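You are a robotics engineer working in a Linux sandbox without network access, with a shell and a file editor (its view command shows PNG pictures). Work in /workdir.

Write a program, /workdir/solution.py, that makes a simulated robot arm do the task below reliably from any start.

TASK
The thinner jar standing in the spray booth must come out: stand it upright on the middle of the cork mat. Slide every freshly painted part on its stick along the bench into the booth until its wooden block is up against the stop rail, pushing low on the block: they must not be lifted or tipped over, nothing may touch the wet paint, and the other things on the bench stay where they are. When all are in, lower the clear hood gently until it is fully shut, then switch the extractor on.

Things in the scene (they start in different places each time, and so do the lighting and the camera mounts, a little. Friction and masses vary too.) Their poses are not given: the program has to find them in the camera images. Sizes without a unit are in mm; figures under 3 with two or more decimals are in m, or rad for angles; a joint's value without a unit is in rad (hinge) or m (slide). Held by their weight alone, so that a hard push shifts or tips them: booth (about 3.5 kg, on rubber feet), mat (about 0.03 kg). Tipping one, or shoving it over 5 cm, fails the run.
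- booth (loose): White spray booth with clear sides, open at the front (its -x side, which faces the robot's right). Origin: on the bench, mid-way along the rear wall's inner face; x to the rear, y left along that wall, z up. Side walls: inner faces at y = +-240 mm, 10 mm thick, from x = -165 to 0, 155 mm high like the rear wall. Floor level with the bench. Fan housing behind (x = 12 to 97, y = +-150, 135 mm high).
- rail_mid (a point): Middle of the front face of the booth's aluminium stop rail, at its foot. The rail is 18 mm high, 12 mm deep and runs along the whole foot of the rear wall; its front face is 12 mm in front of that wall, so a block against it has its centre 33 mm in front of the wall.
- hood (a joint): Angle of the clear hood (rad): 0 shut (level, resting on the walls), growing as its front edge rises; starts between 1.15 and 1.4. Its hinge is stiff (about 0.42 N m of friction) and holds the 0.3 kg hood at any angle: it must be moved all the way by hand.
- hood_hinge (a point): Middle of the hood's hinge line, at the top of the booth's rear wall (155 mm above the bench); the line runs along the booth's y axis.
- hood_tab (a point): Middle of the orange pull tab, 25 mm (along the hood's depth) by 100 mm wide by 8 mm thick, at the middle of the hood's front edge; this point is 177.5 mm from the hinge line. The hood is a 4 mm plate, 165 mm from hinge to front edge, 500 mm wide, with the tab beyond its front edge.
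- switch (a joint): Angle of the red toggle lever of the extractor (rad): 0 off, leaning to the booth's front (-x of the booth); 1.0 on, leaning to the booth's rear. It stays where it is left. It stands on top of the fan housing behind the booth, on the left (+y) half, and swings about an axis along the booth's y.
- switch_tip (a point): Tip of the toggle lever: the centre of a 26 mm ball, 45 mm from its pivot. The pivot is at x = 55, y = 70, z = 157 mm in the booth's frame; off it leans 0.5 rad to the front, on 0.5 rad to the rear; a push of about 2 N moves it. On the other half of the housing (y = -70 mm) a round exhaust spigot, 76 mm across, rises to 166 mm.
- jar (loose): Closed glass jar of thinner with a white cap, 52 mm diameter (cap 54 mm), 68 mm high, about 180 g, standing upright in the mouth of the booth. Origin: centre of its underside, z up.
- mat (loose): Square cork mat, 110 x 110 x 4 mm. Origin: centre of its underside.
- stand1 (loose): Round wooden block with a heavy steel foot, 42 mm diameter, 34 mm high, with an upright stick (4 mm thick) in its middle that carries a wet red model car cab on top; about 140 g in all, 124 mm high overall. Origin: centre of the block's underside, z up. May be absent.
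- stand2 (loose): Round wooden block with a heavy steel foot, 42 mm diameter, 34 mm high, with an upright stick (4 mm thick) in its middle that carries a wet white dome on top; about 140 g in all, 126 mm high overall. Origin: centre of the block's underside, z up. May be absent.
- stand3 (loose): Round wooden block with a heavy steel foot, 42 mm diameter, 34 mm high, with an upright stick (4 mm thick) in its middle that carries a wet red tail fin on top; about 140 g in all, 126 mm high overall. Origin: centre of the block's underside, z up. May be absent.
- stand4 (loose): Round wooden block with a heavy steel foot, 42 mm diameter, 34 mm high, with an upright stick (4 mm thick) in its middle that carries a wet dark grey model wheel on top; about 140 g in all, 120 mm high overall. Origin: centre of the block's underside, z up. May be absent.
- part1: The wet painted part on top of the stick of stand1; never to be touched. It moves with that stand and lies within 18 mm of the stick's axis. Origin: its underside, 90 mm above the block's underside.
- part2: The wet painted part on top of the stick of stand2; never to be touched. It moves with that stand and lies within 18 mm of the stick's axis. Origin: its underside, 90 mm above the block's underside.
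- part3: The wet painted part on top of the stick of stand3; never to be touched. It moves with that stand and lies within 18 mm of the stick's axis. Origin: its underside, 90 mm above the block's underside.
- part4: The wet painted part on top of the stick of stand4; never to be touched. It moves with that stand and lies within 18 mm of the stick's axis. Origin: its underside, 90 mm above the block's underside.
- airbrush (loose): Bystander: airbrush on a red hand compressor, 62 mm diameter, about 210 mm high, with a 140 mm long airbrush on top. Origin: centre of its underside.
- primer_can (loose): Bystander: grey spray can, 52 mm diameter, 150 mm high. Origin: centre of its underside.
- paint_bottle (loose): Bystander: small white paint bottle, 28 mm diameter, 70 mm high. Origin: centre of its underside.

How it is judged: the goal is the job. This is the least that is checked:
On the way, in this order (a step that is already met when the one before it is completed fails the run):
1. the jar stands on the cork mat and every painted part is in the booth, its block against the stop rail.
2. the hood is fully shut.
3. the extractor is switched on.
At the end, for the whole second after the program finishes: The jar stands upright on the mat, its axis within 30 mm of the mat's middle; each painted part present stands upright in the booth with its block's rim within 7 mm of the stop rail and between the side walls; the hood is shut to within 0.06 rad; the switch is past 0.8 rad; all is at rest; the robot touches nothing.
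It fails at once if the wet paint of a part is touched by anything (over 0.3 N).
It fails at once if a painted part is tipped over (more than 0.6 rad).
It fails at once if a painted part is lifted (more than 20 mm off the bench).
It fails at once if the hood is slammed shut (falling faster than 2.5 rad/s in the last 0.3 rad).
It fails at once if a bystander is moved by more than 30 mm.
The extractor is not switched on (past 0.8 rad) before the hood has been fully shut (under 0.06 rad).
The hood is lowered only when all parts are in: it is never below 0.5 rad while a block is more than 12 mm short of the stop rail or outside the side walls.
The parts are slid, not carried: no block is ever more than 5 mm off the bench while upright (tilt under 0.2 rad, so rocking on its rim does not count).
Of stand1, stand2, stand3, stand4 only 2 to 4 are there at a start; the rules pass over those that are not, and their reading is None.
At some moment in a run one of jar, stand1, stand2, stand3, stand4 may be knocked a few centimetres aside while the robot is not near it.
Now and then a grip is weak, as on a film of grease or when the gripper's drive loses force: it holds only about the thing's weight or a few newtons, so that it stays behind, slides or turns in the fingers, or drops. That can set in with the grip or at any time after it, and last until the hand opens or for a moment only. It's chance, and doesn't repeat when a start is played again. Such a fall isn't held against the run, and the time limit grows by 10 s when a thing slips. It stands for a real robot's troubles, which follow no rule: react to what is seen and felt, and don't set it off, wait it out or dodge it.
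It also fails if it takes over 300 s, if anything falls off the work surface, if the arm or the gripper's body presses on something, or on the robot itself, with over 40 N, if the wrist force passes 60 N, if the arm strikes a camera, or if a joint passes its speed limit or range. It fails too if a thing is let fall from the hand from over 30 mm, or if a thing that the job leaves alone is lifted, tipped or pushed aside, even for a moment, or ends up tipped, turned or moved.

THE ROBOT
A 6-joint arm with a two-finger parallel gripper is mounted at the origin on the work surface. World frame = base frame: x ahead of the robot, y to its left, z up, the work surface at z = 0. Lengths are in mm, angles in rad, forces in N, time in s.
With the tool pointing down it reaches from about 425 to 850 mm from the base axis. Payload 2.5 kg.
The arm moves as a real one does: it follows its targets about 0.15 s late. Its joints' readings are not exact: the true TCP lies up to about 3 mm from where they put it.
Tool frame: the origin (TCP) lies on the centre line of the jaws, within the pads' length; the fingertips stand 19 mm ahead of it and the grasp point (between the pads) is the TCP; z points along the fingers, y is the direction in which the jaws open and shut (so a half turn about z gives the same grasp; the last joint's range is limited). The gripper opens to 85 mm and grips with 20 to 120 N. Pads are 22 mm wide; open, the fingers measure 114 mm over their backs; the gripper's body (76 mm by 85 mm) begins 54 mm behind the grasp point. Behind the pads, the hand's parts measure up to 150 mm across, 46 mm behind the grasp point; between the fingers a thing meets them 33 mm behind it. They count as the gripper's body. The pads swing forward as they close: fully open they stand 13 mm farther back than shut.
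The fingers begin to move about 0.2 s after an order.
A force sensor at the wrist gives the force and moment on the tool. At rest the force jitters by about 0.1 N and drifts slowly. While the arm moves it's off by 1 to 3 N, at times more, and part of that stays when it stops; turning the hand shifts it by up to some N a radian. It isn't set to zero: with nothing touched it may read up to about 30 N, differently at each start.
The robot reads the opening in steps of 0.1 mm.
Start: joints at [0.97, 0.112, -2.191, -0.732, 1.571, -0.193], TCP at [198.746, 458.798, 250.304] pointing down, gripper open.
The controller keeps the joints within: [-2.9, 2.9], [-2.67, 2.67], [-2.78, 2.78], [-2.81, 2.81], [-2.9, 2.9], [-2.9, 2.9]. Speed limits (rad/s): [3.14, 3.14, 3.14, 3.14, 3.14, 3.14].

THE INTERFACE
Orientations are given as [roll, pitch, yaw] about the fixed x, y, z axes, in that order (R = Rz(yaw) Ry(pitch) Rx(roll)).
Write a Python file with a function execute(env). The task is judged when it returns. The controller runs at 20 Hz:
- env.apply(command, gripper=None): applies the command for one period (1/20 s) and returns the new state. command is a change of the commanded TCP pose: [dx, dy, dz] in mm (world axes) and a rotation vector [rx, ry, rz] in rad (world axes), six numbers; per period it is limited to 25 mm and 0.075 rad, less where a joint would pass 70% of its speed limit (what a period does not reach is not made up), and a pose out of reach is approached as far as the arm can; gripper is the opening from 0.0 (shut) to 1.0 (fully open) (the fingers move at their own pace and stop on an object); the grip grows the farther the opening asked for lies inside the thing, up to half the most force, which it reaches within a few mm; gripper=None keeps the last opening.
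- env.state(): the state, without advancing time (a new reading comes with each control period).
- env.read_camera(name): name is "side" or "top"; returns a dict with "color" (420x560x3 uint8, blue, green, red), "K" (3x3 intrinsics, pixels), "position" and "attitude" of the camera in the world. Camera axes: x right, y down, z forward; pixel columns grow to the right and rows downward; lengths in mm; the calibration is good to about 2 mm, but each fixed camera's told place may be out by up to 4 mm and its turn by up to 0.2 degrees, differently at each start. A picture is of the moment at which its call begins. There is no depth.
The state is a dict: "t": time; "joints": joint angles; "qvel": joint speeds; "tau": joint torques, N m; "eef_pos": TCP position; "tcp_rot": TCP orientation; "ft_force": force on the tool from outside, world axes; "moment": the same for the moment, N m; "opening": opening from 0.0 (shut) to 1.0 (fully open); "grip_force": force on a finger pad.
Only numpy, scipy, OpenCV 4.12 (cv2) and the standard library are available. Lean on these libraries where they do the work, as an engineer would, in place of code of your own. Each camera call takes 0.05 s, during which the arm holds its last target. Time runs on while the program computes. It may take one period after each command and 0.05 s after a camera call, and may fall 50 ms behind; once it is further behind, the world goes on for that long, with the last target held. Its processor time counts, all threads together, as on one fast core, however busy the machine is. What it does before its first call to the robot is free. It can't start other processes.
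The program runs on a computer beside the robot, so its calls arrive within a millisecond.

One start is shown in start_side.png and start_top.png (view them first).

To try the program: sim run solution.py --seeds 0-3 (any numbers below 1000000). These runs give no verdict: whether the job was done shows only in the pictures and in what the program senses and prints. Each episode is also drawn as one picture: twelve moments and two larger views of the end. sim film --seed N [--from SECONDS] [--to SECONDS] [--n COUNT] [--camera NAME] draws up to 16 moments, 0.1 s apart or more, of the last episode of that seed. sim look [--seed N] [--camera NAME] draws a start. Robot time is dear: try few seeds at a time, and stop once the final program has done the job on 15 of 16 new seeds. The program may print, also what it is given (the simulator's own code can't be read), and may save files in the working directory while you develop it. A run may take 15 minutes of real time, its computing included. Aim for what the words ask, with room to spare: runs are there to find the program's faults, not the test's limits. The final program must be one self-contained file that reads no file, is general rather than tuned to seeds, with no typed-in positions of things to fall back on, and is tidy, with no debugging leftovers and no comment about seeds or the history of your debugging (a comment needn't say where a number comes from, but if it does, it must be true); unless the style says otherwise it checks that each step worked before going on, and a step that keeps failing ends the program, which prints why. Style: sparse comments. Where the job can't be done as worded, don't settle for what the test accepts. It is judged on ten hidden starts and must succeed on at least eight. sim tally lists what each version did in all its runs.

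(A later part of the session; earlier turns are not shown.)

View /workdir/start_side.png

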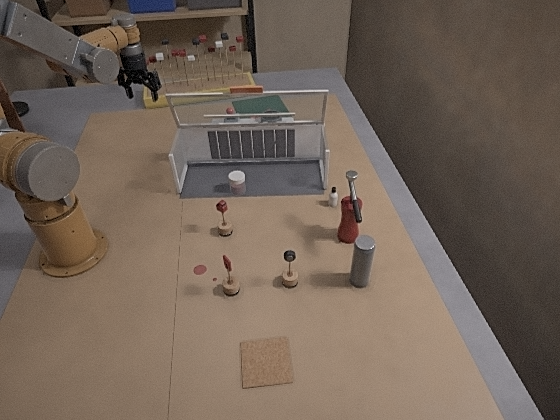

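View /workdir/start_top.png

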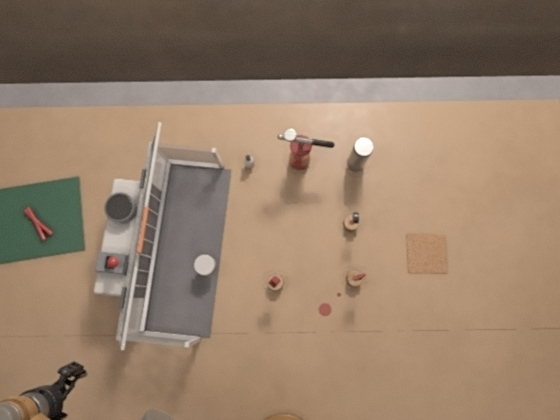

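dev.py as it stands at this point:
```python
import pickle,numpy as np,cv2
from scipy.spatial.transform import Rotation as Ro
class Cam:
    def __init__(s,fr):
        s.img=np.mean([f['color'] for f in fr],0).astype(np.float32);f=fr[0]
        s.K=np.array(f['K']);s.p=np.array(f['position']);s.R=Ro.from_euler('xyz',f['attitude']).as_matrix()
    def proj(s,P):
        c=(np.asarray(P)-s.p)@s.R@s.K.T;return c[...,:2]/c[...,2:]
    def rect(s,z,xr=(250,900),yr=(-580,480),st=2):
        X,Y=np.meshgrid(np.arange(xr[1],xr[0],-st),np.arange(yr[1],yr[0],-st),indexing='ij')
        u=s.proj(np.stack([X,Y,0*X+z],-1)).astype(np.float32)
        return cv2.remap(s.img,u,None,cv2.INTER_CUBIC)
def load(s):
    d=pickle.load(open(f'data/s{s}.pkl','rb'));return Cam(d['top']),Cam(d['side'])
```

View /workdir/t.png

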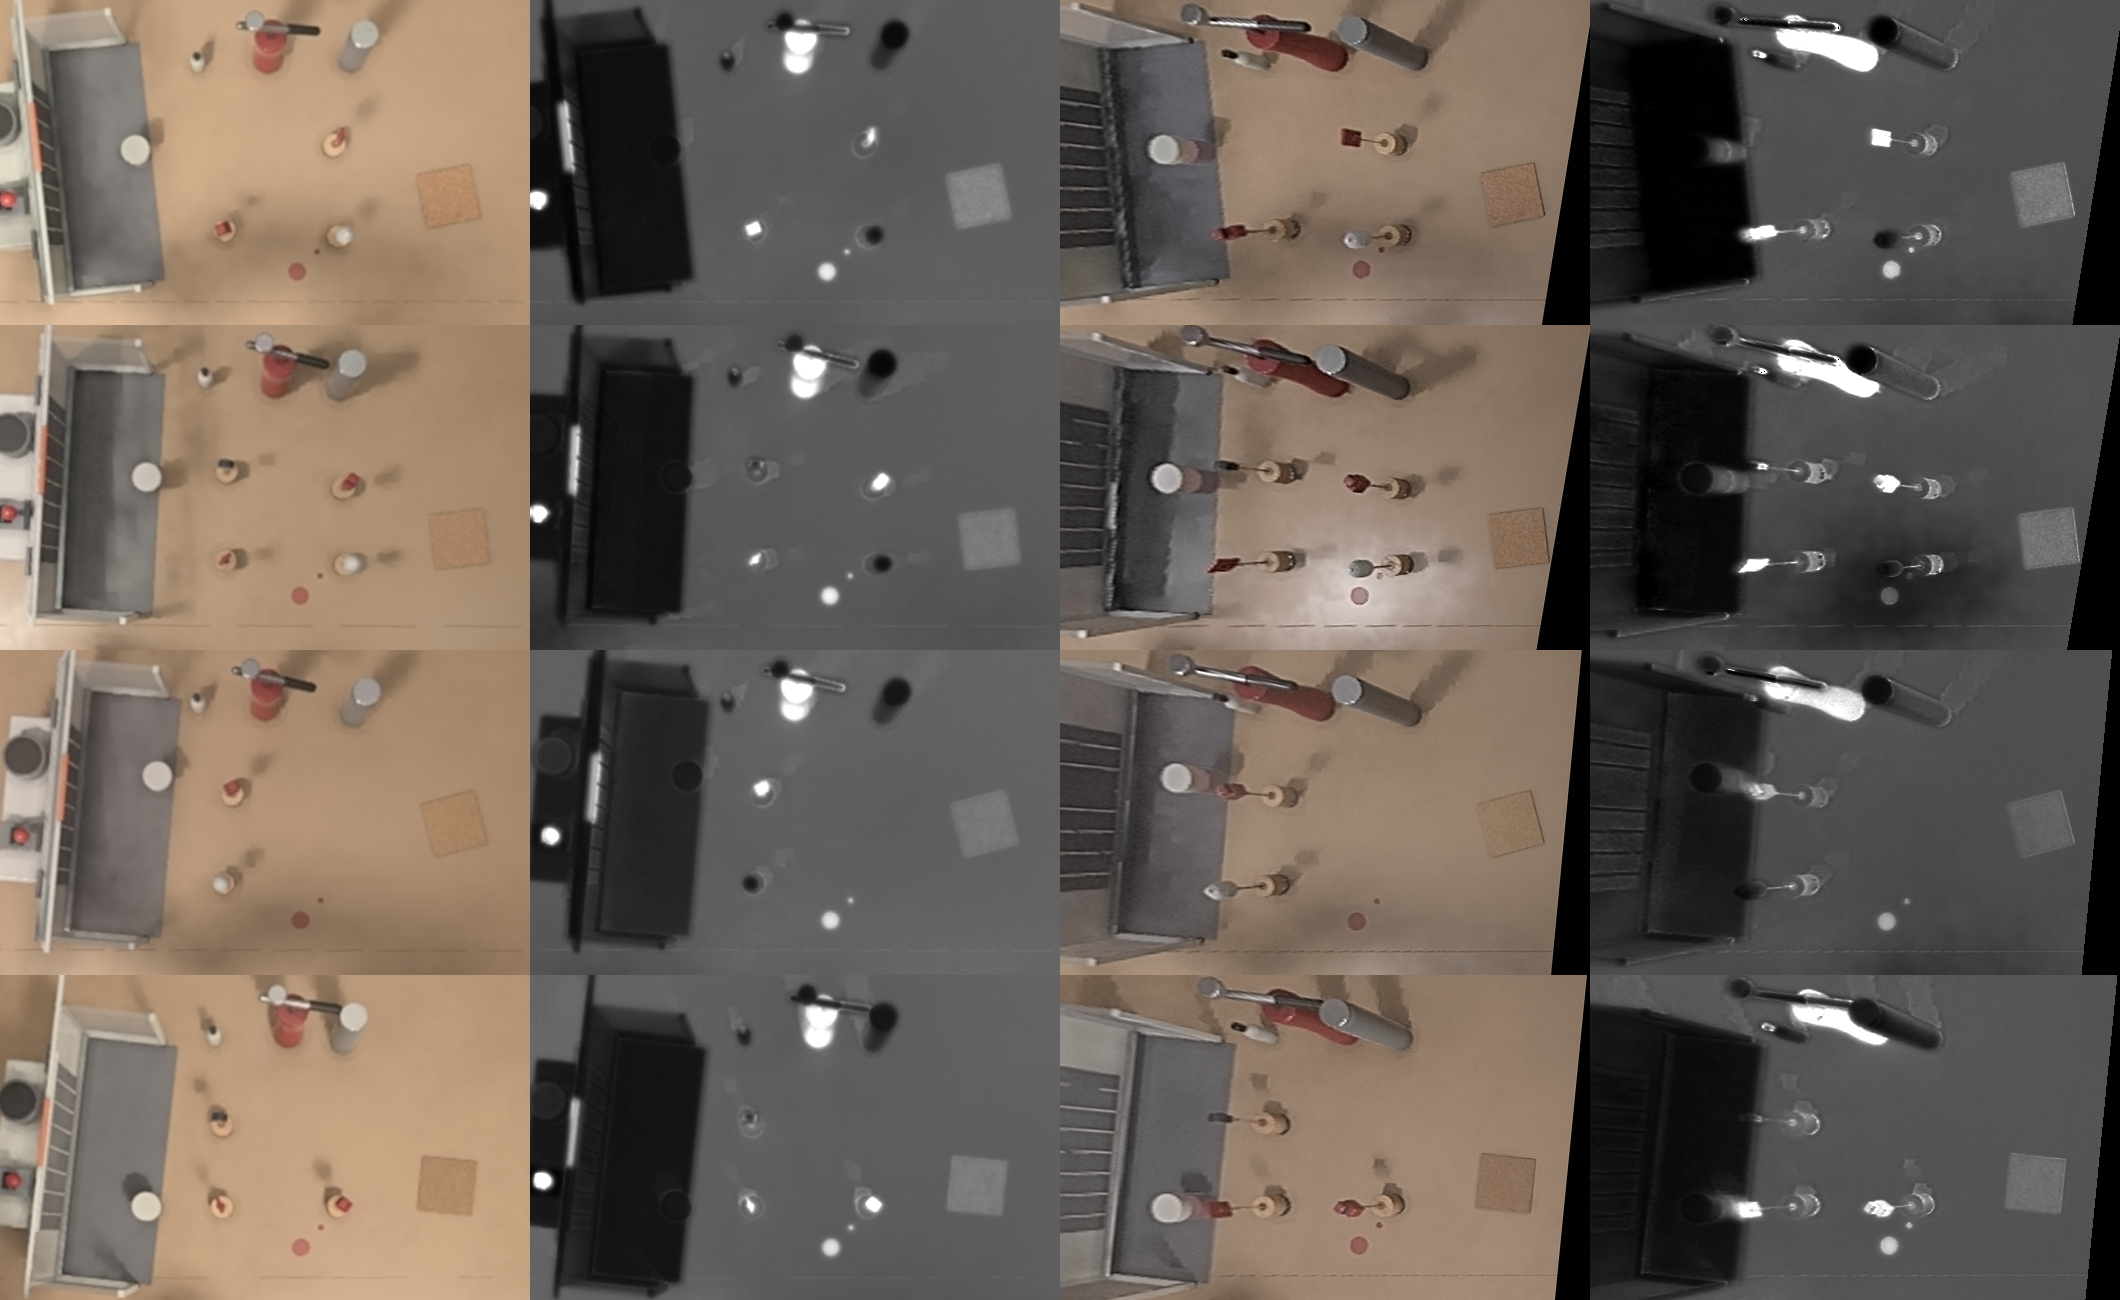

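```bash
cd /workdir; cat > b1.py <<'E'
from dev import *
from scipy.optimize import least_squares,minimize
def samp(c,im,P):
    u=c.proj(P).astype(np.float32);return cv2.remap(im,u.reshape(-1,u.shape[-2],2),None,cv2.INTER_LINEAR).reshape(u.shape[:-1]+im.shape[2:])
def ray(c,u): d=c.R@np.linalg.solve(c.K,[*u,1]);return d/np.linalg.norm(d)
def atz(c,u,z): d=ray(c,u);return c.p+d*(z-c.p[2])/d[2]
out={};acc=[]
for s in range(24):
    cs=load(s);tabs=[];balls=[]
    for c in cs:
        L=np.log(np.clip(c.img,1,255));c.red=L[...,2]-L[...,1];gb=L[...,1]-L[...,0]
        n,lab,st,ce=cv2.connectedComponentsWithStats((c.red>.36).astype(np.uint8))
        t=[i for i in range(1,n) if st[i,4]>40 and 400<atz(c,ce[i],325)[0]<700 and 150<atz(c,ce[i],325)[1]<450 and gb[lab==i].mean()>.2]
        t=max(t,key=lambda i:st[i,4]);tabs.append(ce[t])
        b=[i for i in range(1,n) if st[i,4]>8 and 350<atz(c,ce[i],196)[0]<600 and 280<atz(c,ce[i],196)[1]<500 and i!=t]
        balls.append(atz(c,ce[max(b,key=lambda i:st[i,4])],196.5) if b else np.zeros(3))
    T=least_squares(lambda p:np.r_[cs[0].proj(p)-tabs[0],cs[1].proj(p)-tabs[1]],[550,300,320]).x
    c=cs[0];B=balls[0];ys=np.linspace(-200,200,60)
    def W(yaw,P): return (np.array(P)-[33.4,70,0])@Ro.from_euler('z',yaw).as_matrix().T+[B[0],B[1],0]
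    def sc(v):
        f=lambda x:samp(c,c.red,W(v[0],np.c_[0*ys+x,ys,0*ys])).mean()
        return f(v[1]+3)-f(v[1]-3)
    v=min(((y,x) for y in np.arange(1.2,1.95,.02) for x in range(-210,-170,4)),key=sc);v=minimize(sc,v,method='Nelder-Mead').x
    O=W(v[0],[0,0,0]);Tb=(T-O)@Ro.from_euler('z',v[0]).as_matrix()
    print(s,np.round(O[:2]),np.round(v,2),np.round(Tb),np.round(np.hypot(Tb[0],Tb[2]-155)),np.round(balls[0]-balls[1]))
    out[s]=(O[0],O[1],v[0])
    row=[]
    for c in cs:
      for z in (0,18,155):
        Y,X=np.meshgrid(np.arange(-280,280),np.arange(-230,120),indexing='ij')
        row.append(samp(c,c.img,W(v[0],np.stack([X,Y,0*X+z],-1))))
    acc.append(np.vstack([np.hstack(row[:3]),np.hstack(row[3:])]))
pickle.dump(out,open('data/booth.pkl','wb'))
m=cv2.resize(np.mean(acc,0),None,fx=1.6,fy=1.6).astype(np.uint8)
cv2.imwrite('t.png',m);np.save('data/acc.npy',np.mean(acc,0))
E
python3 b1.py
```

View /workdir/t.png

```text
Traceback (most recent call last):
  File "/workdir/b1.py", line 14, in <module>
    t=max(t,key=lambda i:st[i,4]);tabs.append(ce[t])
ValueError: max() iterable argument is empty
```

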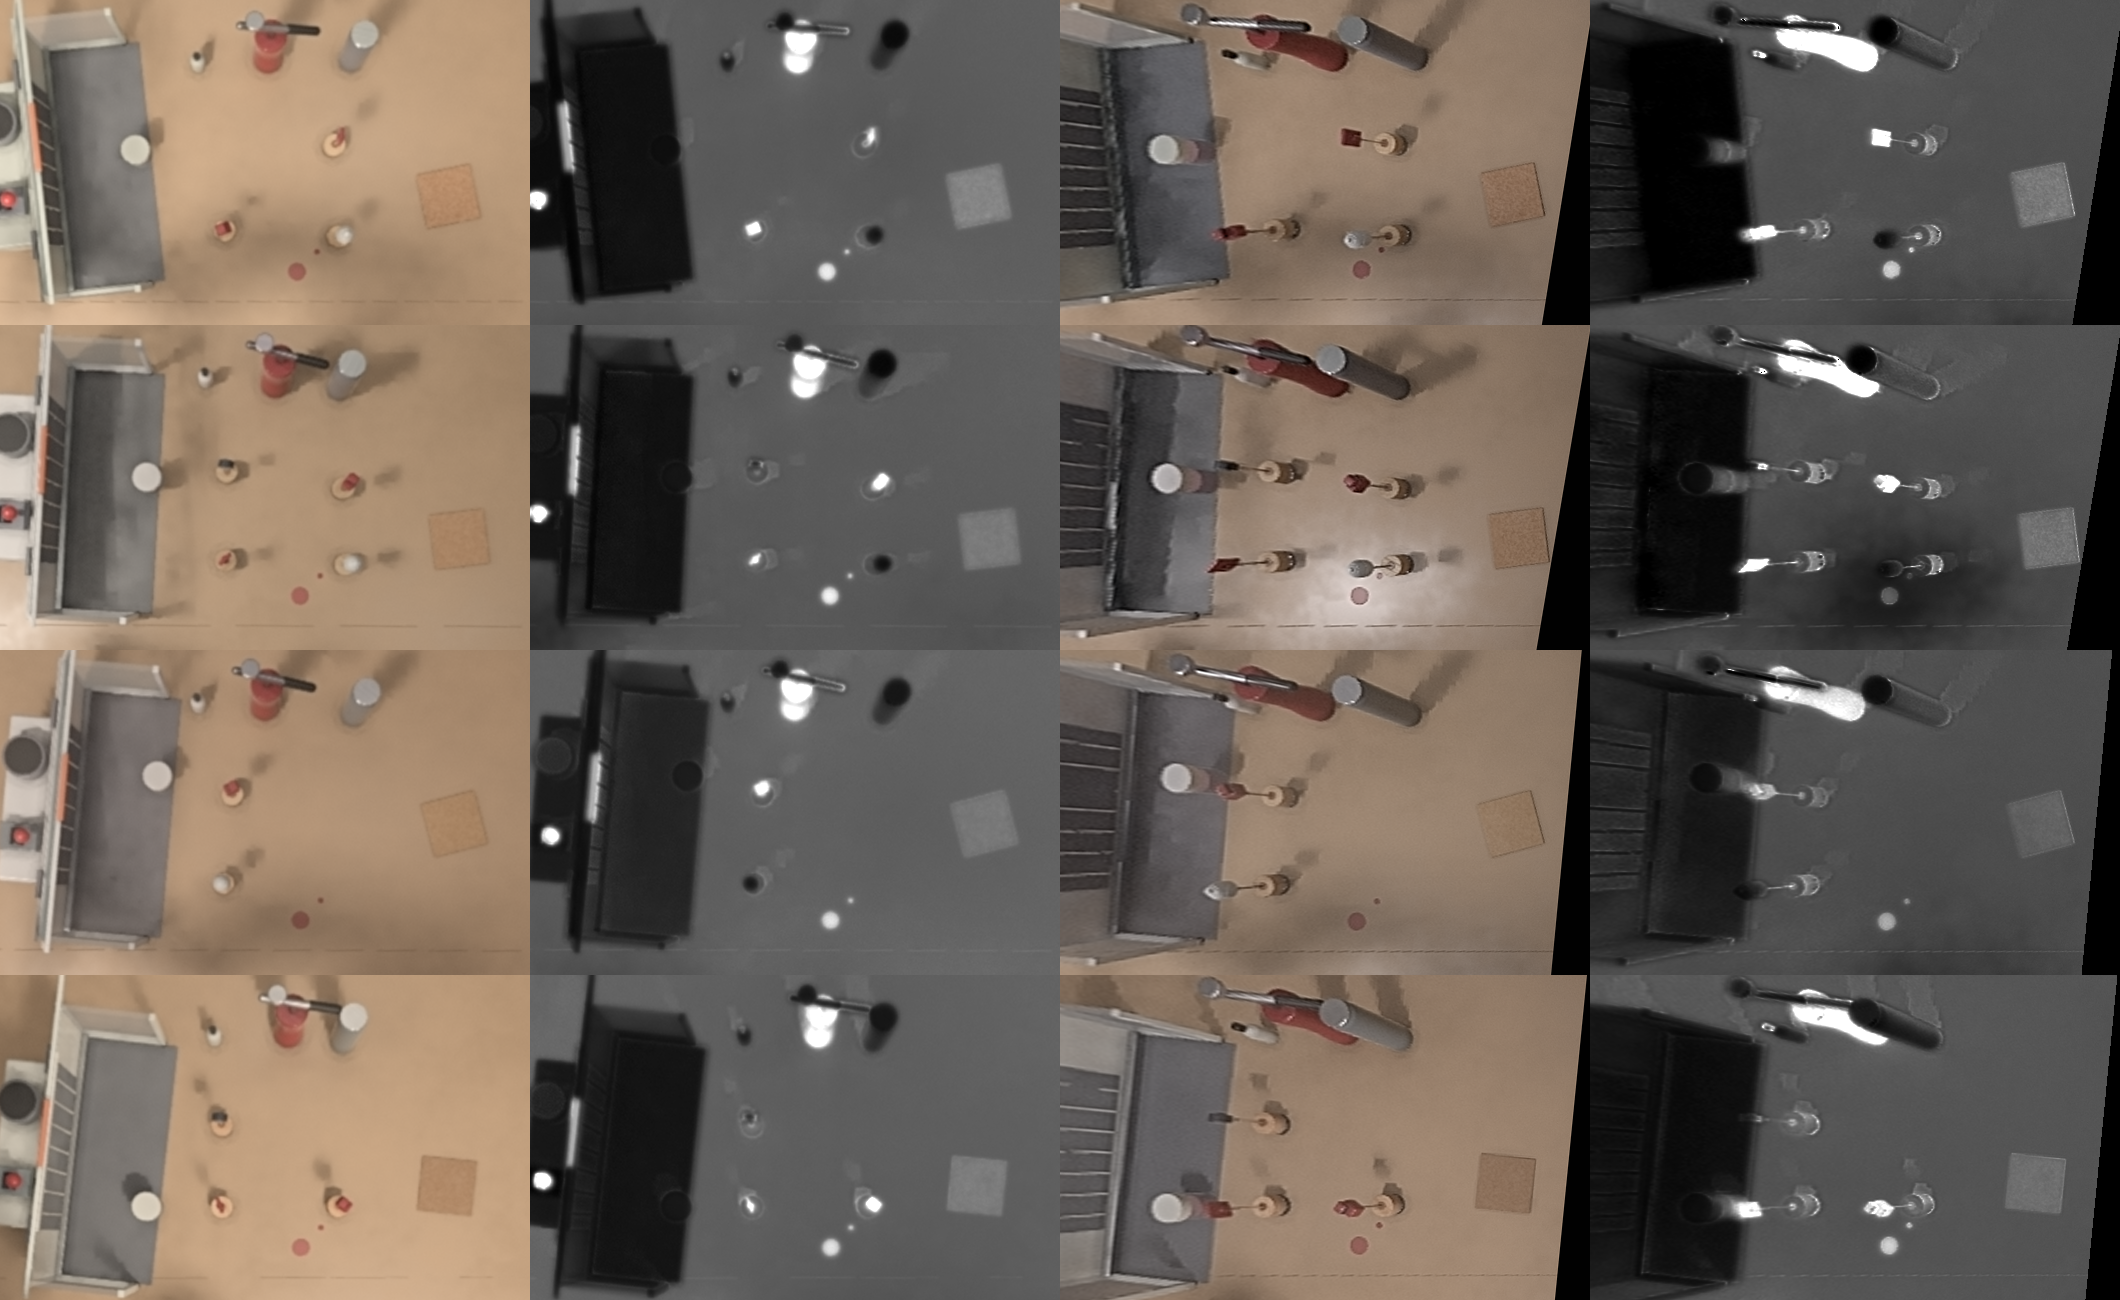

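```bash
cd /workdir; python3 -c "
from dev import *
for s in (0,2,8,10):
 for c in load(s):
  L=np.log(np.clip(c.img,1,255));red=L[...,2]-L[...,1];gb=L[...,1]-L[...,0]
  n,lab,st,ce=cv2.connectedComponentsWithStats((red>.36).astype(np.uint8))
  print(s,np.median(red[250:320,250:400]),np.median(gb[250:320,250:400]))
  for i in range(1,n):
    if st[i,4]>20 and 100<ce[i,0]<300 and 70<ce[i,1]<270: print('  ',st[i],round(red[lab==i].mean(),2),round(gb[lab==i].mean(),2))
"
```

```text
0 0.18232155 0.20945835
   [108 245  13  12 118] 0.58 0.06
0 0.16977596 0.16051674
   [118  63   9  14  38] 0.7 0.41
   [233  87  33   6 176] 0.55 0.4
   [206 194   8  11  71] 0.69 0.16
   [259 216  12   8  26] 0.43 0.44
   [206 220  14   9  47] 0.66 0.63
2 0.19833684 0.22268963
   [286 137  23  29 496] 0.58 0.17
   [113 248  10  11  84] 0.58 0.06
2 0.14442778 0.1267519
   [134  72  10  11  22] 0.75 0.51
   [145  80   5  14  26] 0.6 0.91
   [224  83  33   6 169] 0.55 0.41
   [278 252  12  25 107] 0.86 0.26
   [208 260  11  13  94] 0.76 0.35
   [186 262  12   9  82] 0.41 0.09
8 0.18204331 0.21908665
   [ 99 248  14  13 133] 0.63 0.07
8 0.17300081 0.16962051
   [236  93  31   6 117] 0.45 0.31
   [213 205   8  12  73] 0.53 0.13
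10 0.194736 0.21746683
   [291 127   9   4  23] 0.42 0.16
   [283 133  21  28 448] 0.54 0.14
   [154 185   4  13  32] 0.39 0.21
   [152 199   3  13  26] 0.39 0.21
   [263 200  10  10  81] 0.49 0.17
   [114 228  12  12 108] 0.51 0.07
10 0.15746737 0.16611457
   [241  92  32   5 138] 0.48 0.27
```

```bash
cd /workdir; sed -i 's/c.red>.36/c.red>.31/; s/gb\[lab==i\].mean()>.2\]/gb[lab==i].mean()>.14 and max(st[i,2:4])>24]/; s/st\[i,4\]>40 and/st[i,4]>30 and/' b1.py; python3 b1.py
```

```text
0 [570. 335.] [   1.45 -188.73] [-65.  -1. 326.] 183.0 [6. 3. 0.]
1 [556. 367.] [   1.68 -188.11] [-65.  -5. 315.] 173.0 [-5. 13.  0.]
Traceback (most recent call last):
  File "/workdir/b1.py", line 14, in <module>
    t=max(t,key=lambda i:st[i,4]);tabs.append(ce[t])
ValueError: max() iterable argument is empty
```

```bash
cd /workdir; python3 - <<'E'
s=open('b1.py').read()
s=s.replace("        t=max(t,key=lambda i:st[i,4]);tabs.append(ce[t])\n","        t=max(t,key=lambda i:st[i,4]) if t else 0;tabs.append(ce[t])\n        n,lab,st,ce=cv2.connectedComponentsWithStats((c.red>.4).astype(np.uint8));t=-1\n")
s=s.replace("and i!=t]","and max(st[i,2:4])<17 and min(st[i,2:4])>(7 if c is cs[0] else 2)]")
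open('b1.py','w').write(s)
E
python3 b1.py
```

View /workdir/t.png

```text
0 [570. 335.] [   1.45 -188.51] [-65.  -1. 326.] 183.0 [8. 5. 0.]
1 [557. 367.] [   1.68 -187.93] [-65.  -5. 315.] 172.0 [-6. 14.  0.]
2 [555. 334.] [   1.47 -186.36] [-342.  -21.  474.] 468.0 [ 3. -1.  0.]
3 [544. 331.] [   1.59 -189.76] [-38.  -6. 325.] 174.0 [473. 363. 196.]
4 [576. 342.] [   1.47 -187.06] [-54.  -5. 328.] 181.0 [509. 382. 196.]
5 [572. 355.] [   1.52 -188.21] [-65.  -0. 326.] 183.0 [ 4. -2.  0.]
6 [559. 336.] [   1.54 -189.59] [-36.  -4. 329.] 177.0 [490. 371. 196.]
7 [562. 357.] [   1.51 -188.06] [-38.  -4. 332.] 181.0 [494. 395. 196.]
8 [554. 361.] [   1.64 -189.92] [-68.  -5. 316.] 175.0 [482. 390. 196.]
9 [579. 334.] [   1.64 -186.63] [-74.   2. 322.] 183.0 [507. 363. 196.]
10 [580. 330.] [   1.48 -187.38] [-74.   1. 329.] 189.0 [513. 369. 196.]
11 [541. 342.] [   1.46 -188.07] [-55.  -6. 331.] 185.0 [475. 383. 196.]
12 [552. 362.] [   1.49 -187.9 ] [-41.  -1. 333.] 183.0 [485. 401. 196.]
13 [576. 358.] [   1.52 -187.89] [-366.    8.  479.] 489.0 [ 8. -4.  0.]
14 [569. 341.] [   1.66 -189.06] [-35.  -5. 324.] 172.0 [496. 368. 196.]
15 [567. 358.] [   1.46 -187.84] [-353.  -12.  458.] 465.0 [501. 399. 196.]
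16 [561. 337.] [   1.53 -190.04] [-47.  -0. 330.] 181.0 [492. 373. 196.]
17 [569. 332.] [   1.54 -186.58] [-32.  -6. 326.] 174.0 [500. 367. 196.]
18 [557. 352.] [   1.47 -187.84] [-358.  -14.  475.] 480.0 [491. 393. 196.]
19 [558. 362.] [   1.47 -186.01] [-52.  -3. 329.] 181.0 [492. 403. 196.]
20 [551. 339.] [   1.58 -189.01] [-68.  -4. 316.] 175.0 [481. 372. 196.]
21 [575. 352.] [   1.47 -188.02] [-48.  -5. 322.] 173.0 [509. 392. 196.]
22 [554. 329.] [   1.6  -187.33] [-46.  -3. 332.] 183.0 [483. 360. 196.]
23 [569. 345.] [   1.47 -188.65] [-52.   0. 324.] 177.0 [503. 385. 196.]
```

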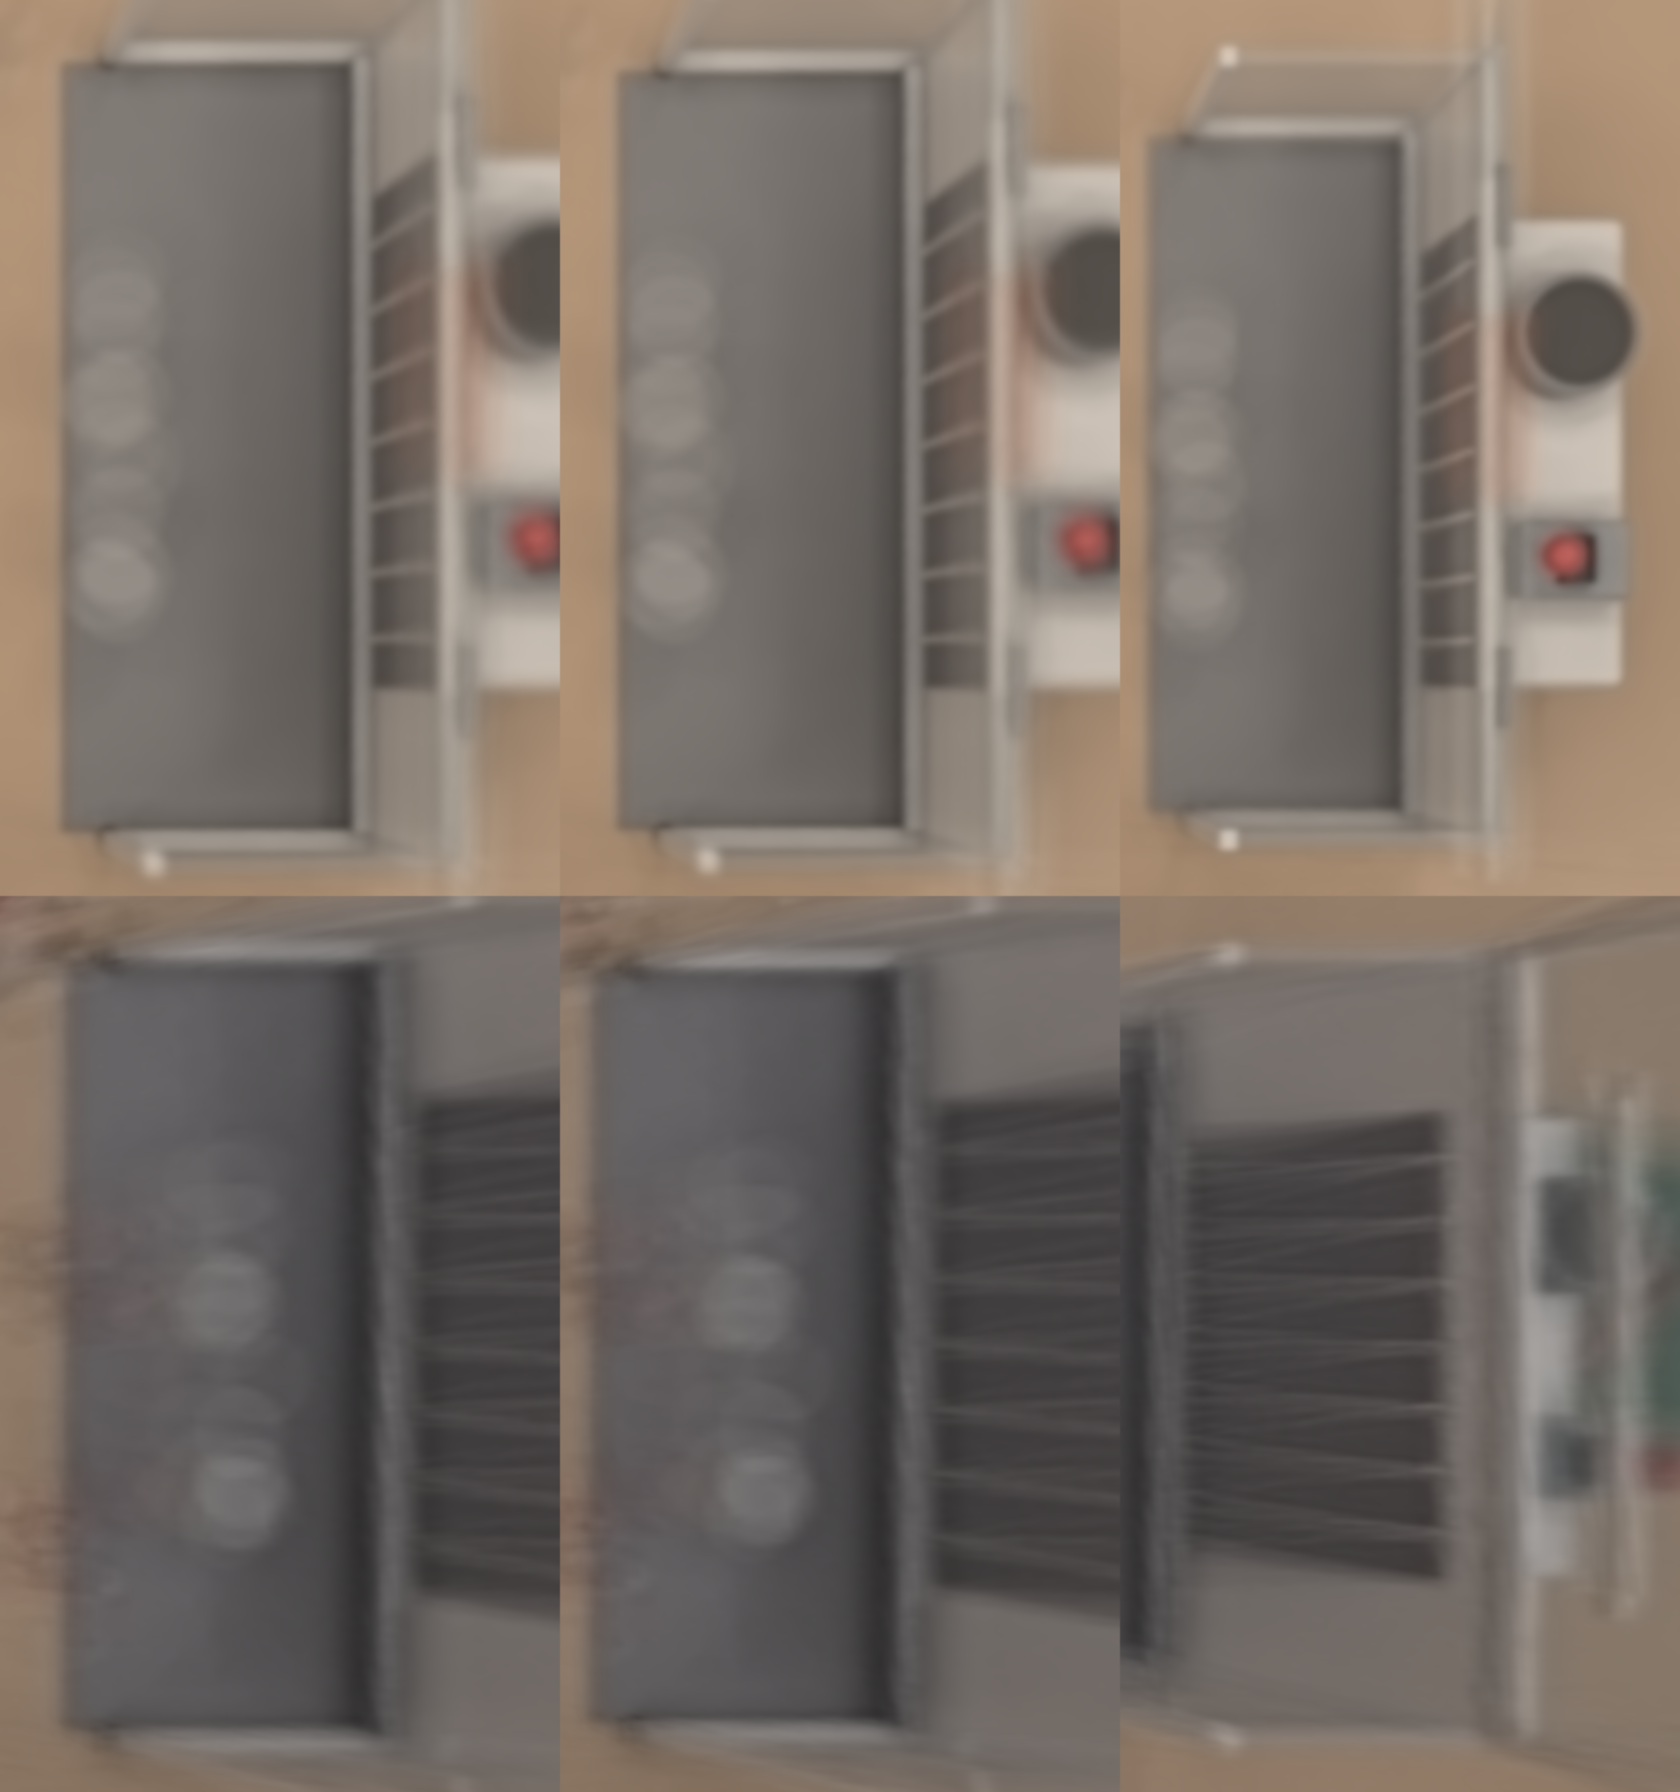

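```bash
cd /workdir; cat > vis.py <<'E'
import cv2
import numpy as np
from scipy.ndimage import maximum_filter
from scipy.optimize import minimize
from scipy.spatial.transform import Rotation

cv2.setNumThreads(1)

UP = np.array([0.0, 0.0, 1.0])
LIGHT, RED, WARM = np.eye(3)
BLOCK_R, BLOCK_H = 21.0, 34.0
JAR_R, JAR_H = 27.0, 68.0
HINGE_Z, TAB_R = 155.0, 177.5
AT_RAIL = -33.0


class Failure(Exception):
    pass


def unit(angle):
    angle = np.asarray(angle, float)
    return np.stack([np.cos(angle), np.sin(angle), 0 * angle], -1)


def place(pose, points):
    """Points given in the frame(s) pose = (x, y, yaw), in world coordinates."""
    x, y, yaw = np.moveaxis(np.asarray(pose, float), -1, 0)[..., None]
    px, py, pz = np.atleast_2d(points).T
    c, s = np.cos(yaw), np.sin(yaw)
    world = np.stack([x + c * px - s * py, y + s * px + c * py, pz + 0 * x], -1)
    return world if np.ndim(points) > 1 else world[..., 0, :]


def local(pose, points):
    x, y = points[..., 0] - pose[0], points[..., 1] - pose[1]
    c, s = np.cos(pose[2]), np.sin(pose[2])
    return np.stack([c * x + s * y, c * y - s * x], -1)


def grid(*axes):
    return np.stack(np.meshgrid(*axes, indexing="ij"), -1)


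def hood_point(angle, radius, y=0.0, above=0.0):
    c, s = np.cos(angle), np.sin(angle)
    return np.stack(np.broadcast_arrays(above * s - radius * c, y, HINGE_Z + radius * s + above * c), -1)


def switch_ball(angle):
    return np.stack(np.broadcast_arrays(55 + 45 * np.sin(angle - 0.5), 70.0, 157 + 45 * np.cos(angle - 0.5)), -1)


# ---------------------------------------------------------------- vision

class View:
    """A picture as log brightness, log(R/G) and log(R/B), sampled at world points."""

    def __init__(self, frames, shift=0.0):
        blue, green, red = cv2.split(np.log(np.mean([f["color"] for f in frames], 0, dtype=np.float32) + 4))
        self.image = cv2.merge([(blue + green + red) / 3, red - green, red - blue])
        self.position = np.asarray(frames[0]["position"], float) + shift
        self.matrix = Rotation.from_euler("xyz", frames[0]["attitude"]).as_matrix() @ np.asarray(frames[0]["K"]).T

    def pixel(self, points):
        p = (points - self.position) @ self.matrix
        return p[..., :2] / p[..., 2:]

    def at(self, points):
        uv = self.pixel(points).astype(np.float32)
        out = cv2.remap(self.image, uv.reshape(-1, uv.shape[-2], 2), None, cv2.INTER_LINEAR,
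                        borderMode=cv2.BORDER_REPLICATE)
        return out.reshape(uv.shape[:-1] + (3,))

    def step(self, pose, inner, outer):
        return self.at(place(pose, inner)) - self.at(place(pose, outer))

    def facing(self, xy):
        """Frames at xy whose x axis points at the camera."""
        d = self.position[:2] - xy
        return np.concatenate([xy, np.arctan2(d[..., 1:], d[..., :1])], -1)


def ring(radius, z, start=-np.pi, stop=np.pi, n=16):
    return radius * unit(np.linspace(start, stop, 2 * n + 1)[1::2]) + z * UP


def flanks(half_width, heights):
    return np.array([[0, side * half_width, z] for side in (-1, 1) for z in heights])


def soft(values, scale):
    return np.tanh(values / scale).mean(-1)


def contrast(step, scale):
    return soft(np.linalg.norm(step * [1, 2, 2], axis=-1), scale)


def polish(score, start, steps):
    simplex = np.vstack([start, start + np.diag(steps)])
    fit = minimize(lambda v: -score(v), start, method="Nelder-Mead",
                   options=dict(initial_simplex=simplex, xatol=0.02 * min(steps), fatol=1e-3))
    return fit.x, -fit.fun


def peaks(score, spots, count):
    """The best local maxima of score over a regular grid, refined, as (position, score)."""
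    values = score(spots)
    top = values == maximum_filter(values, 9)
    found = [polish(score, p, [2, 2]) for p in spots[top][np.argsort(-values[top])[:count]]]
    return sorted(found, key=lambda f: -f[1])


def booth_score(view, pose, from_top, gap=3.0):
    def edge(a, b, normal, channel, scale, n=12):
        line, off = np.linspace(a, b, n), gap * np.array(normal)
        return soft(view.step(pose, line + off, line - off) @ channel, scale)

    terms = [2 * edge([-190, -225, 0], [-190, 225, 0], [-1, 0, 0], WARM, 0.3, 24)]
    terms += [edge([-150, s * 240, 0], [-25, s * 240, 0], [0, s, 0], LIGHT, 0.6) for s in (-1, 1)]
    if from_top:
        terms += [edge([-12, -225, 0], [-12, 225, 0], [1, 0, 0], LIGHT, 0.6),
                  edge([97, -20, 135], [97, 30, 135], [1, 0, 0], WARM, 0.3) / 2]
        terms += [edge([40, s * 150, 135], [90, s * 150, 135], [0, s, 0], WARM, 0.3) / 2 for s in (-1, 1)]
    else:
        terms += [edge([-2, s * 150, 40], [-2, s * 150, 125], [0, s, 0], LIGHT, 0.6) / 2 for s in (-1, 1)]
    return sum(terms)


def find_booth(top, side):
    """The booth's pose as each camera sees it."""
    poses = grid(np.arange(400, 740, 12), np.arange(180, 500, 12), np.pi / 2 + np.arange(-0.4, 0.41, 0.04))
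    poses = poses.reshape(-1, 3)
    pose = poses[np.argmax(booth_score(top, poses, True, 10))]
    fits = []
    for view in (top, side):
        for gap in (8, 3):
            pose, score = polish(lambda p: booth_score(view, p, view is top, gap), pose, [3, 3, 0.01])
        if score < 1.0:
            raise Failure("the booth was not found")
        fits.append(pose)
    return fits


def hood_angle(views, booth):
    angles = np.arange(-0.1, 1.6, 0.005)[:, None, None]
    radii = TAB_R + np.array([-9, -3, 3, 9])[:, None]

    def redness(view, ys):
        points = hood_point(angles, radii, np.array(ys, float))
        return (view.at(place(booth, points.reshape(-1, 3)).reshape(len(angles), -1, 3)) @ RED).mean(1)

    score = sum(redness(v, [-40, -20, 0, 20, 40]) - redness(v, [-70, -60, 60, 70]) for v in views)
    if score.max() < 0.1:
        raise Failure("the hood's tab was not found")
    return np.average(angles.ravel(), weights=np.maximum(score - 0.7 * score.max(), 0))


def switch_angle(top, booth):
    angles = np.arange(-0.3, 1.4, 0.01)
    points = switch_ball(angles)[:, None] + np.vstack([ring(5, 0), ring(10, 0)])
    score = (top.at(place(booth, points.reshape(-1, 3)).reshape(points.shape)) @ RED).mean(1)
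    if score.max() < 0.25:
        raise Failure("the switch was not found")
    return np.average(angles, weights=np.maximum(score - 0.8 * score.max(), 0))


def stand_terms(top, side, xy):
    above, aside = top.facing(xy), side.facing(xy)
    stick = np.array([[0, 0, z] for z in range(56, 88, 6)], float)
    left, right = (side.step(aside, stick, stick + [0, y, 0]) for y in (-6, 6))
    scale = [1, 2, 2]
    ridge = np.sqrt(np.maximum((left * right * np.square(scale)).sum(-1), 0))
    face = side.at(place(aside, ring(13, BLOCK_H, -2.2, 2.2, 8)))
    wood = np.minimum(face @ WARM, side.at(place(aside, ring(BLOCK_R, 21, -1, 1, 8))) @ WARM)
    return np.stack([
        soft(top.step(above, ring(18, BLOCK_H), ring(24.5, BLOCK_H)) @ LIGHT, 0.15),
        soft(side.step(aside, ring(BLOCK_R, 18, -1, 1, 7), ring(BLOCK_R, 4, -1, 1, 7)) @ LIGHT, 0.5),
        soft(side.step(aside, ring(17, BLOCK_H, -1, 1, 7), ring(BLOCK_R, 27, -1, 1, 7)) @ LIGHT, 0.4),
        soft(side.step(aside, flanks(18, [15, 22, 29]), flanks(25, [15, 22, 29])) @ WARM, 0.15),
        contrast(side.step(aside, ring(18, BLOCK_H, 1.3, 2 * np.pi - 1.3, 8), ring(25, BLOCK_H, 1.3, 2 * np.pi - 1.3, 8)), 0.3),
        soft(ridge, 0.3),
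        soft(wood - 0.15, 0.15),
    ], -1)
E
cat > tv.py <<'E'
import pickle,time,sys
from vis import *
def views(s):
    d=pickle.load(open(f'data/s{s}.pkl','rb'));return d,View(d['top']),View(d['side'])
np.set_printoptions(precision=2,suppress=True,linewidth=200)
if __name__=='__main__':
  for s in range(24):
    d,t,sd=views(s);t0=time.time()
    a,b=find_booth(t,sd);m=(a+b)/2
    sc=booth_score(t,a,True),booth_score(sd,b,False)
    t=View(d['top'],np.r_[(m-a)[:2],0]);sd=View(d['side'],np.r_[(m-b)[:2],0]);t1=time.time()
    print(s,a,(b-a)*[1,1,100],np.array(sc),'hood',np.array([hood_angle(v,m) for v in([t],[sd],[t,sd])]),'sw %.2f'%switch_angle(t,m),'%.2f'%(t1-t0))
    f=peaks(lambda p:stand_terms(t,sd,p).mean(-1),grid(np.arange(320,800,4.),np.arange(-500,420,4.)),8)
    print('   ',np.array([x[1] for x in f]),'%.2f'%(time.time()-t1))
    if s<6:
      for p,v in f[:6]: print('      ',p,stand_terms(t,sd,p))
E
OMP_NUM_THREADS=1 python3 tv.py
```

```text
0 [571.02 336.35   1.45] [-6.02  5.3  -0.79] [3.11 2.94] hood [1.21 1.21 1.21] sw -0.07 0.28
    [0.66 0.62 0.61 0.56 0.54 0.49 0.45 0.4 ] 0.30
       [421.13  46.35] [0.18 0.97 0.96 0.59 0.28 0.84 0.81]
       [578.9   43.74] [0.4  0.65 0.98 0.44 0.34 0.74 0.79]
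       [ 438.68 -229.64] [-0.09  0.88  0.94  0.65  0.43  0.66  0.77]
       [424.13  20.91] [-0.51 -0.1   1.    0.99  0.64  1.    0.89]
       [ 599.4  -207.91] [-0.06  0.23  0.97  0.55  0.32  0.96  0.84]
       [578.65  18.51] [-0.28 -0.39  0.74  0.72  0.75  0.99  0.88]
1 [556.79 369.29   1.68] [ 5.89 -8.24 -0.7 ] [2.75 2.62] hood [1.18 1.19 1.18] sw -0.08 0.28
    [0.68 0.66 0.61 0.51 0.47 0.46 0.43 0.41] 0.30
       [ 428.51 -197.92] [0.88 0.71 0.92 0.38 0.49 0.54 0.83]
       [ 607.31 -189.51] [0.65 0.61 0.94 0.22 0.41 0.97 0.83]
       [441.17  24.87] [0.24 0.65 0.8  0.44 0.29 0.96 0.88]
       [441.36   4.15] [-0.18 -0.1   0.77  0.67  0.54  0.97  0.91]
       [785.59 -68.44] [0.01 0.72 0.12 0.56 0.5  0.37 1.  ]
       [796.35 -20.21] [ 0.24 -0.06 -0.06  0.97  0.78  0.39  1.  ]
2 [557.3  336.99   1.47] [-3.83  3.89  0.68] [3.47 2.88] hood [1.26 1.25 1.25] sw -0.07 0.27
    [0.8  0.77 0.74 0.71 0.63 0.44 0.44 0.39] 0.29
       [600.84  49.73] [0.57 0.92 0.96 0.83 0.66 0.82 0.85]
       [ 606.99 -216.  ] [0.45 0.75 0.95 0.8  0.75 0.81 0.87]
       [430.74  28.43] [0.56 0.82 0.89 0.59 0.45 0.99 0.88]
       [ 433.59 -215.08] [0.64 0.89 0.98 0.4  0.44 0.82 0.79]
       [433.05   7.1 ] [-0.05 -0.09  0.92  0.96  0.74  1.    0.92]
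       [796.19 -55.56] [-0.13  0.31  0.29  0.82  0.62  0.21  1.  ]
3 [546.61 331.17   1.59] [-0.54 -0.34  0.19] [3.06 2.97] hood [1.35 1.33 1.34] sw -0.05 0.26
    [0.72 0.71 0.68 0.58 0.5  0.48 0.47 0.44] 0.30
       [442.65  24.51] [0.34 0.99 0.95 0.63 0.31 0.98 0.84]
       [ 433.29 -231.81] [0.88 0.92 0.95 0.28 0.44 0.71 0.78]
       [609.24  18.58] [0.2  0.96 0.94 0.64 0.27 0.98 0.78]
       [606.44  -1.97] [-0.32 -0.26  1.    0.99  0.68  0.99  0.95]
       [780.89 -68.19] [-0.03  0.84 -0.    0.4   0.65  0.64  1.  ]
       [793.87 -41.6 ] [-0.03  0.18  0.05  0.65  0.88  0.63  1.  ]
4 [576.36 343.05   1.47] [-1.75  5.22 -0.17] [3.18 2.76] hood [1.26 1.25 1.26] sw -0.04 0.27
    [0.57 0.55 0.53 0.52 0.51 0.47 0.4  0.39] 0.30
       [438.1  25.1] [0.39 0.63 0.83 0.36 0.23 0.72 0.81]
       [582.43  49.09] [0.31 0.85 0.43 0.23 0.26 0.89 0.91]
       [ 572.06 -228.77] [-0.08 -0.07  0.84  0.63  0.52  1.    0.86]
       [581.93  23.88] [ 0.09 -0.04  0.89  0.59  0.29  0.96  0.87]
       [440.   2.] [-0.04 -0.02  0.68  0.71  0.44  0.97  0.81]
       [ 593.01 -189.44] [0.11 0.25 0.22 0.48 0.51 0.92 0.8 ]
5 [573.62 356.65   1.52] [-1.84  5.94 -0.16] [3.17 2.78] hood [1.2  1.22 1.21] sw -0.07 0.28
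    [0.63 0.62 0.58 0.57 0.49 0.44 0.4  0.4 ] 0.29
       [ 422.33 -208.33] [0.5  0.74 0.98 0.62 0.52 0.74 0.31]
       [428.48  28.52] [0.35 0.38 0.95 0.69 0.32 0.97 0.7 ]
       [604.31  25.04] [0.07 0.25 0.97 0.56 0.69 0.82 0.72]
       [ 574.17 -203.46] [0.22 0.45 0.96 0.43 0.19 0.95 0.76]
       [778.3  -72.09] [-0.02  0.63 -0.07  0.98  0.74  0.2   0.99]
       [430.81   5.22] [-0.52 -0.13  0.54  0.94  0.63  0.99  0.66]
6 [559.56 336.25   1.55] [ 4.7   6.89 -1.05] [2.9  2.95] hood [1.36 1.35 1.36] sw -0.03 0.26
    [0.59 0.57 0.55 0.49 0.44 0.37 0.36 0.36] 0.29
7 [564.92 358.62   1.51] [-2.94  6.06  0.29] [3.14 2.78] hood [1.35 1.35 1.35] sw -0.07 0.27
    [0.66 0.62 0.43 0.38 0.36 0.34 0.34 0.33] 0.29
8 [554.34 361.74   1.64] [-1.72 -3.   -0.72] [3.01 2.35] hood [1.17 1.17 1.17] sw -0.02 0.27
    [0.48 0.46 0.45 0.4  0.38 0.37 0.35 0.33] 0.30
9 [581.37 337.15   1.64] [-10.66   4.78   0.19] [2.89 2.32] hood [1.15 1.15 1.15] sw -0.08 0.27
    [0.59 0.54 0.48 0.44 0.39 0.39 0.38 0.35] 0.29
10 [580.32 331.18   1.48] [-3.37 15.25  0.05] [2.61 2.07] hood [1.16 1.17 1.16] sw -0.05 0.28
    [0.58 0.48 0.47 0.39 0.33 0.33 0.33 0.3 ] 0.30
11 [540.32 343.74   1.46] [ 4.35  8.2  -0.65] [3.17 2.34] hood [1.26 1.26 1.26] sw -0.05 0.27
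    [0.61 0.54 0.52 0.51 0.49 0.37 0.36 0.35] 0.31
12 [552.88 362.5    1.49] [-8.79  6.89  0.72] [3.26 2.76] hood [1.34 1.33 1.34] sw -0.01 0.26
    [0.5  0.49 0.49 0.47 0.47 0.46 0.43 0.38] 0.30
13 [578.7  360.48   1.51] [-6.75  1.97 -0.46] [2.69 2.67] hood [1.29 1.29 1.29] sw -0.06 0.29
    [0.71 0.59 0.58 0.56 0.49 0.39 0.39 0.37] 0.31
14 [571.07 341.76   1.66] [  0.23 -12.07   1.73] [3.27 2.68] hood [1.35 1.36 1.35] sw -0.02 0.27
    [0.52 0.52 0.51 0.49 0.48 0.48 0.47 0.44] 0.29
15 [568.26 359.12   1.46] [-1.25  0.78  0.24] [2.93 2.88] hood [1.16 1.15 1.15] sw -0.05 0.25
    [0.56 0.52 0.5  0.41 0.41 0.37 0.35 0.31] 0.28
16 [561.92 336.02   1.54] [-0.48  5.3   0.12] [2.84 2.45] hood [1.31 1.3  1.31] sw 0.02 0.26
    [0.55 0.55 0.53 0.51 0.5  0.47 0.46 0.46] 0.30
17 [569.92 335.42   1.54] [ 2.96 -2.27 -0.42] [2.68 2.79] hood [1.36 1.36 1.36] sw -0.08 0.26
    [0.6  0.58 0.47 0.46 0.43 0.4  0.36 0.32] 0.29
18 [557.31 354.25   1.47] [-1.67  9.77 -0.44] [2.87 2.65] hood [1.23 1.24 1.24] sw -0.06 0.26
    [0.63 0.57 0.45 0.37 0.36 0.36 0.34 0.34] 0.32
19 [558.91 363.47   1.47] [-1.42  3.6  -0.21] [2.82 2.6 ] hood [1.27 1.26 1.27] sw -0.04 0.29
    [0.55 0.54 0.54 0.49 0.48 0.46 0.37 0.32] 0.31
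20 [550.83 338.92   1.58] [ 0.9   1.22 -0.34] [3.37 2.89] hood [1.17 1.15 1.16] sw 0.00 0.27
    [0.58 0.57 0.54 0.53 0.42 0.38 0.38 0.34] 0.31
21 [577.61 354.3    1.47] [-7.38 -2.46 -0.51] [2.28 2.74] hood [1.28 1.25 1.27] sw -0.07 0.28
    [0.61 0.56 0.46 0.44 0.43 0.42 0.41 0.39] 0.33
22 [556.14 331.07   1.61] [-3.21  7.88  0.5 ] [3.12 2.66] hood [1.31 1.31 1.31] sw -0.05 0.28
    [0.51 0.5  0.47 0.46 0.41 0.41 0.36 0.35] 0.31
23 [570.79 346.16   1.47] [-8.94  3.2   0.95] [3.01 2.65] hood [1.27 1.25 1.26] sw -0.03 0.29
    [0.57 0.54 0.51 0.44 0.41 0.39 0.38 0.36] 0.33
```

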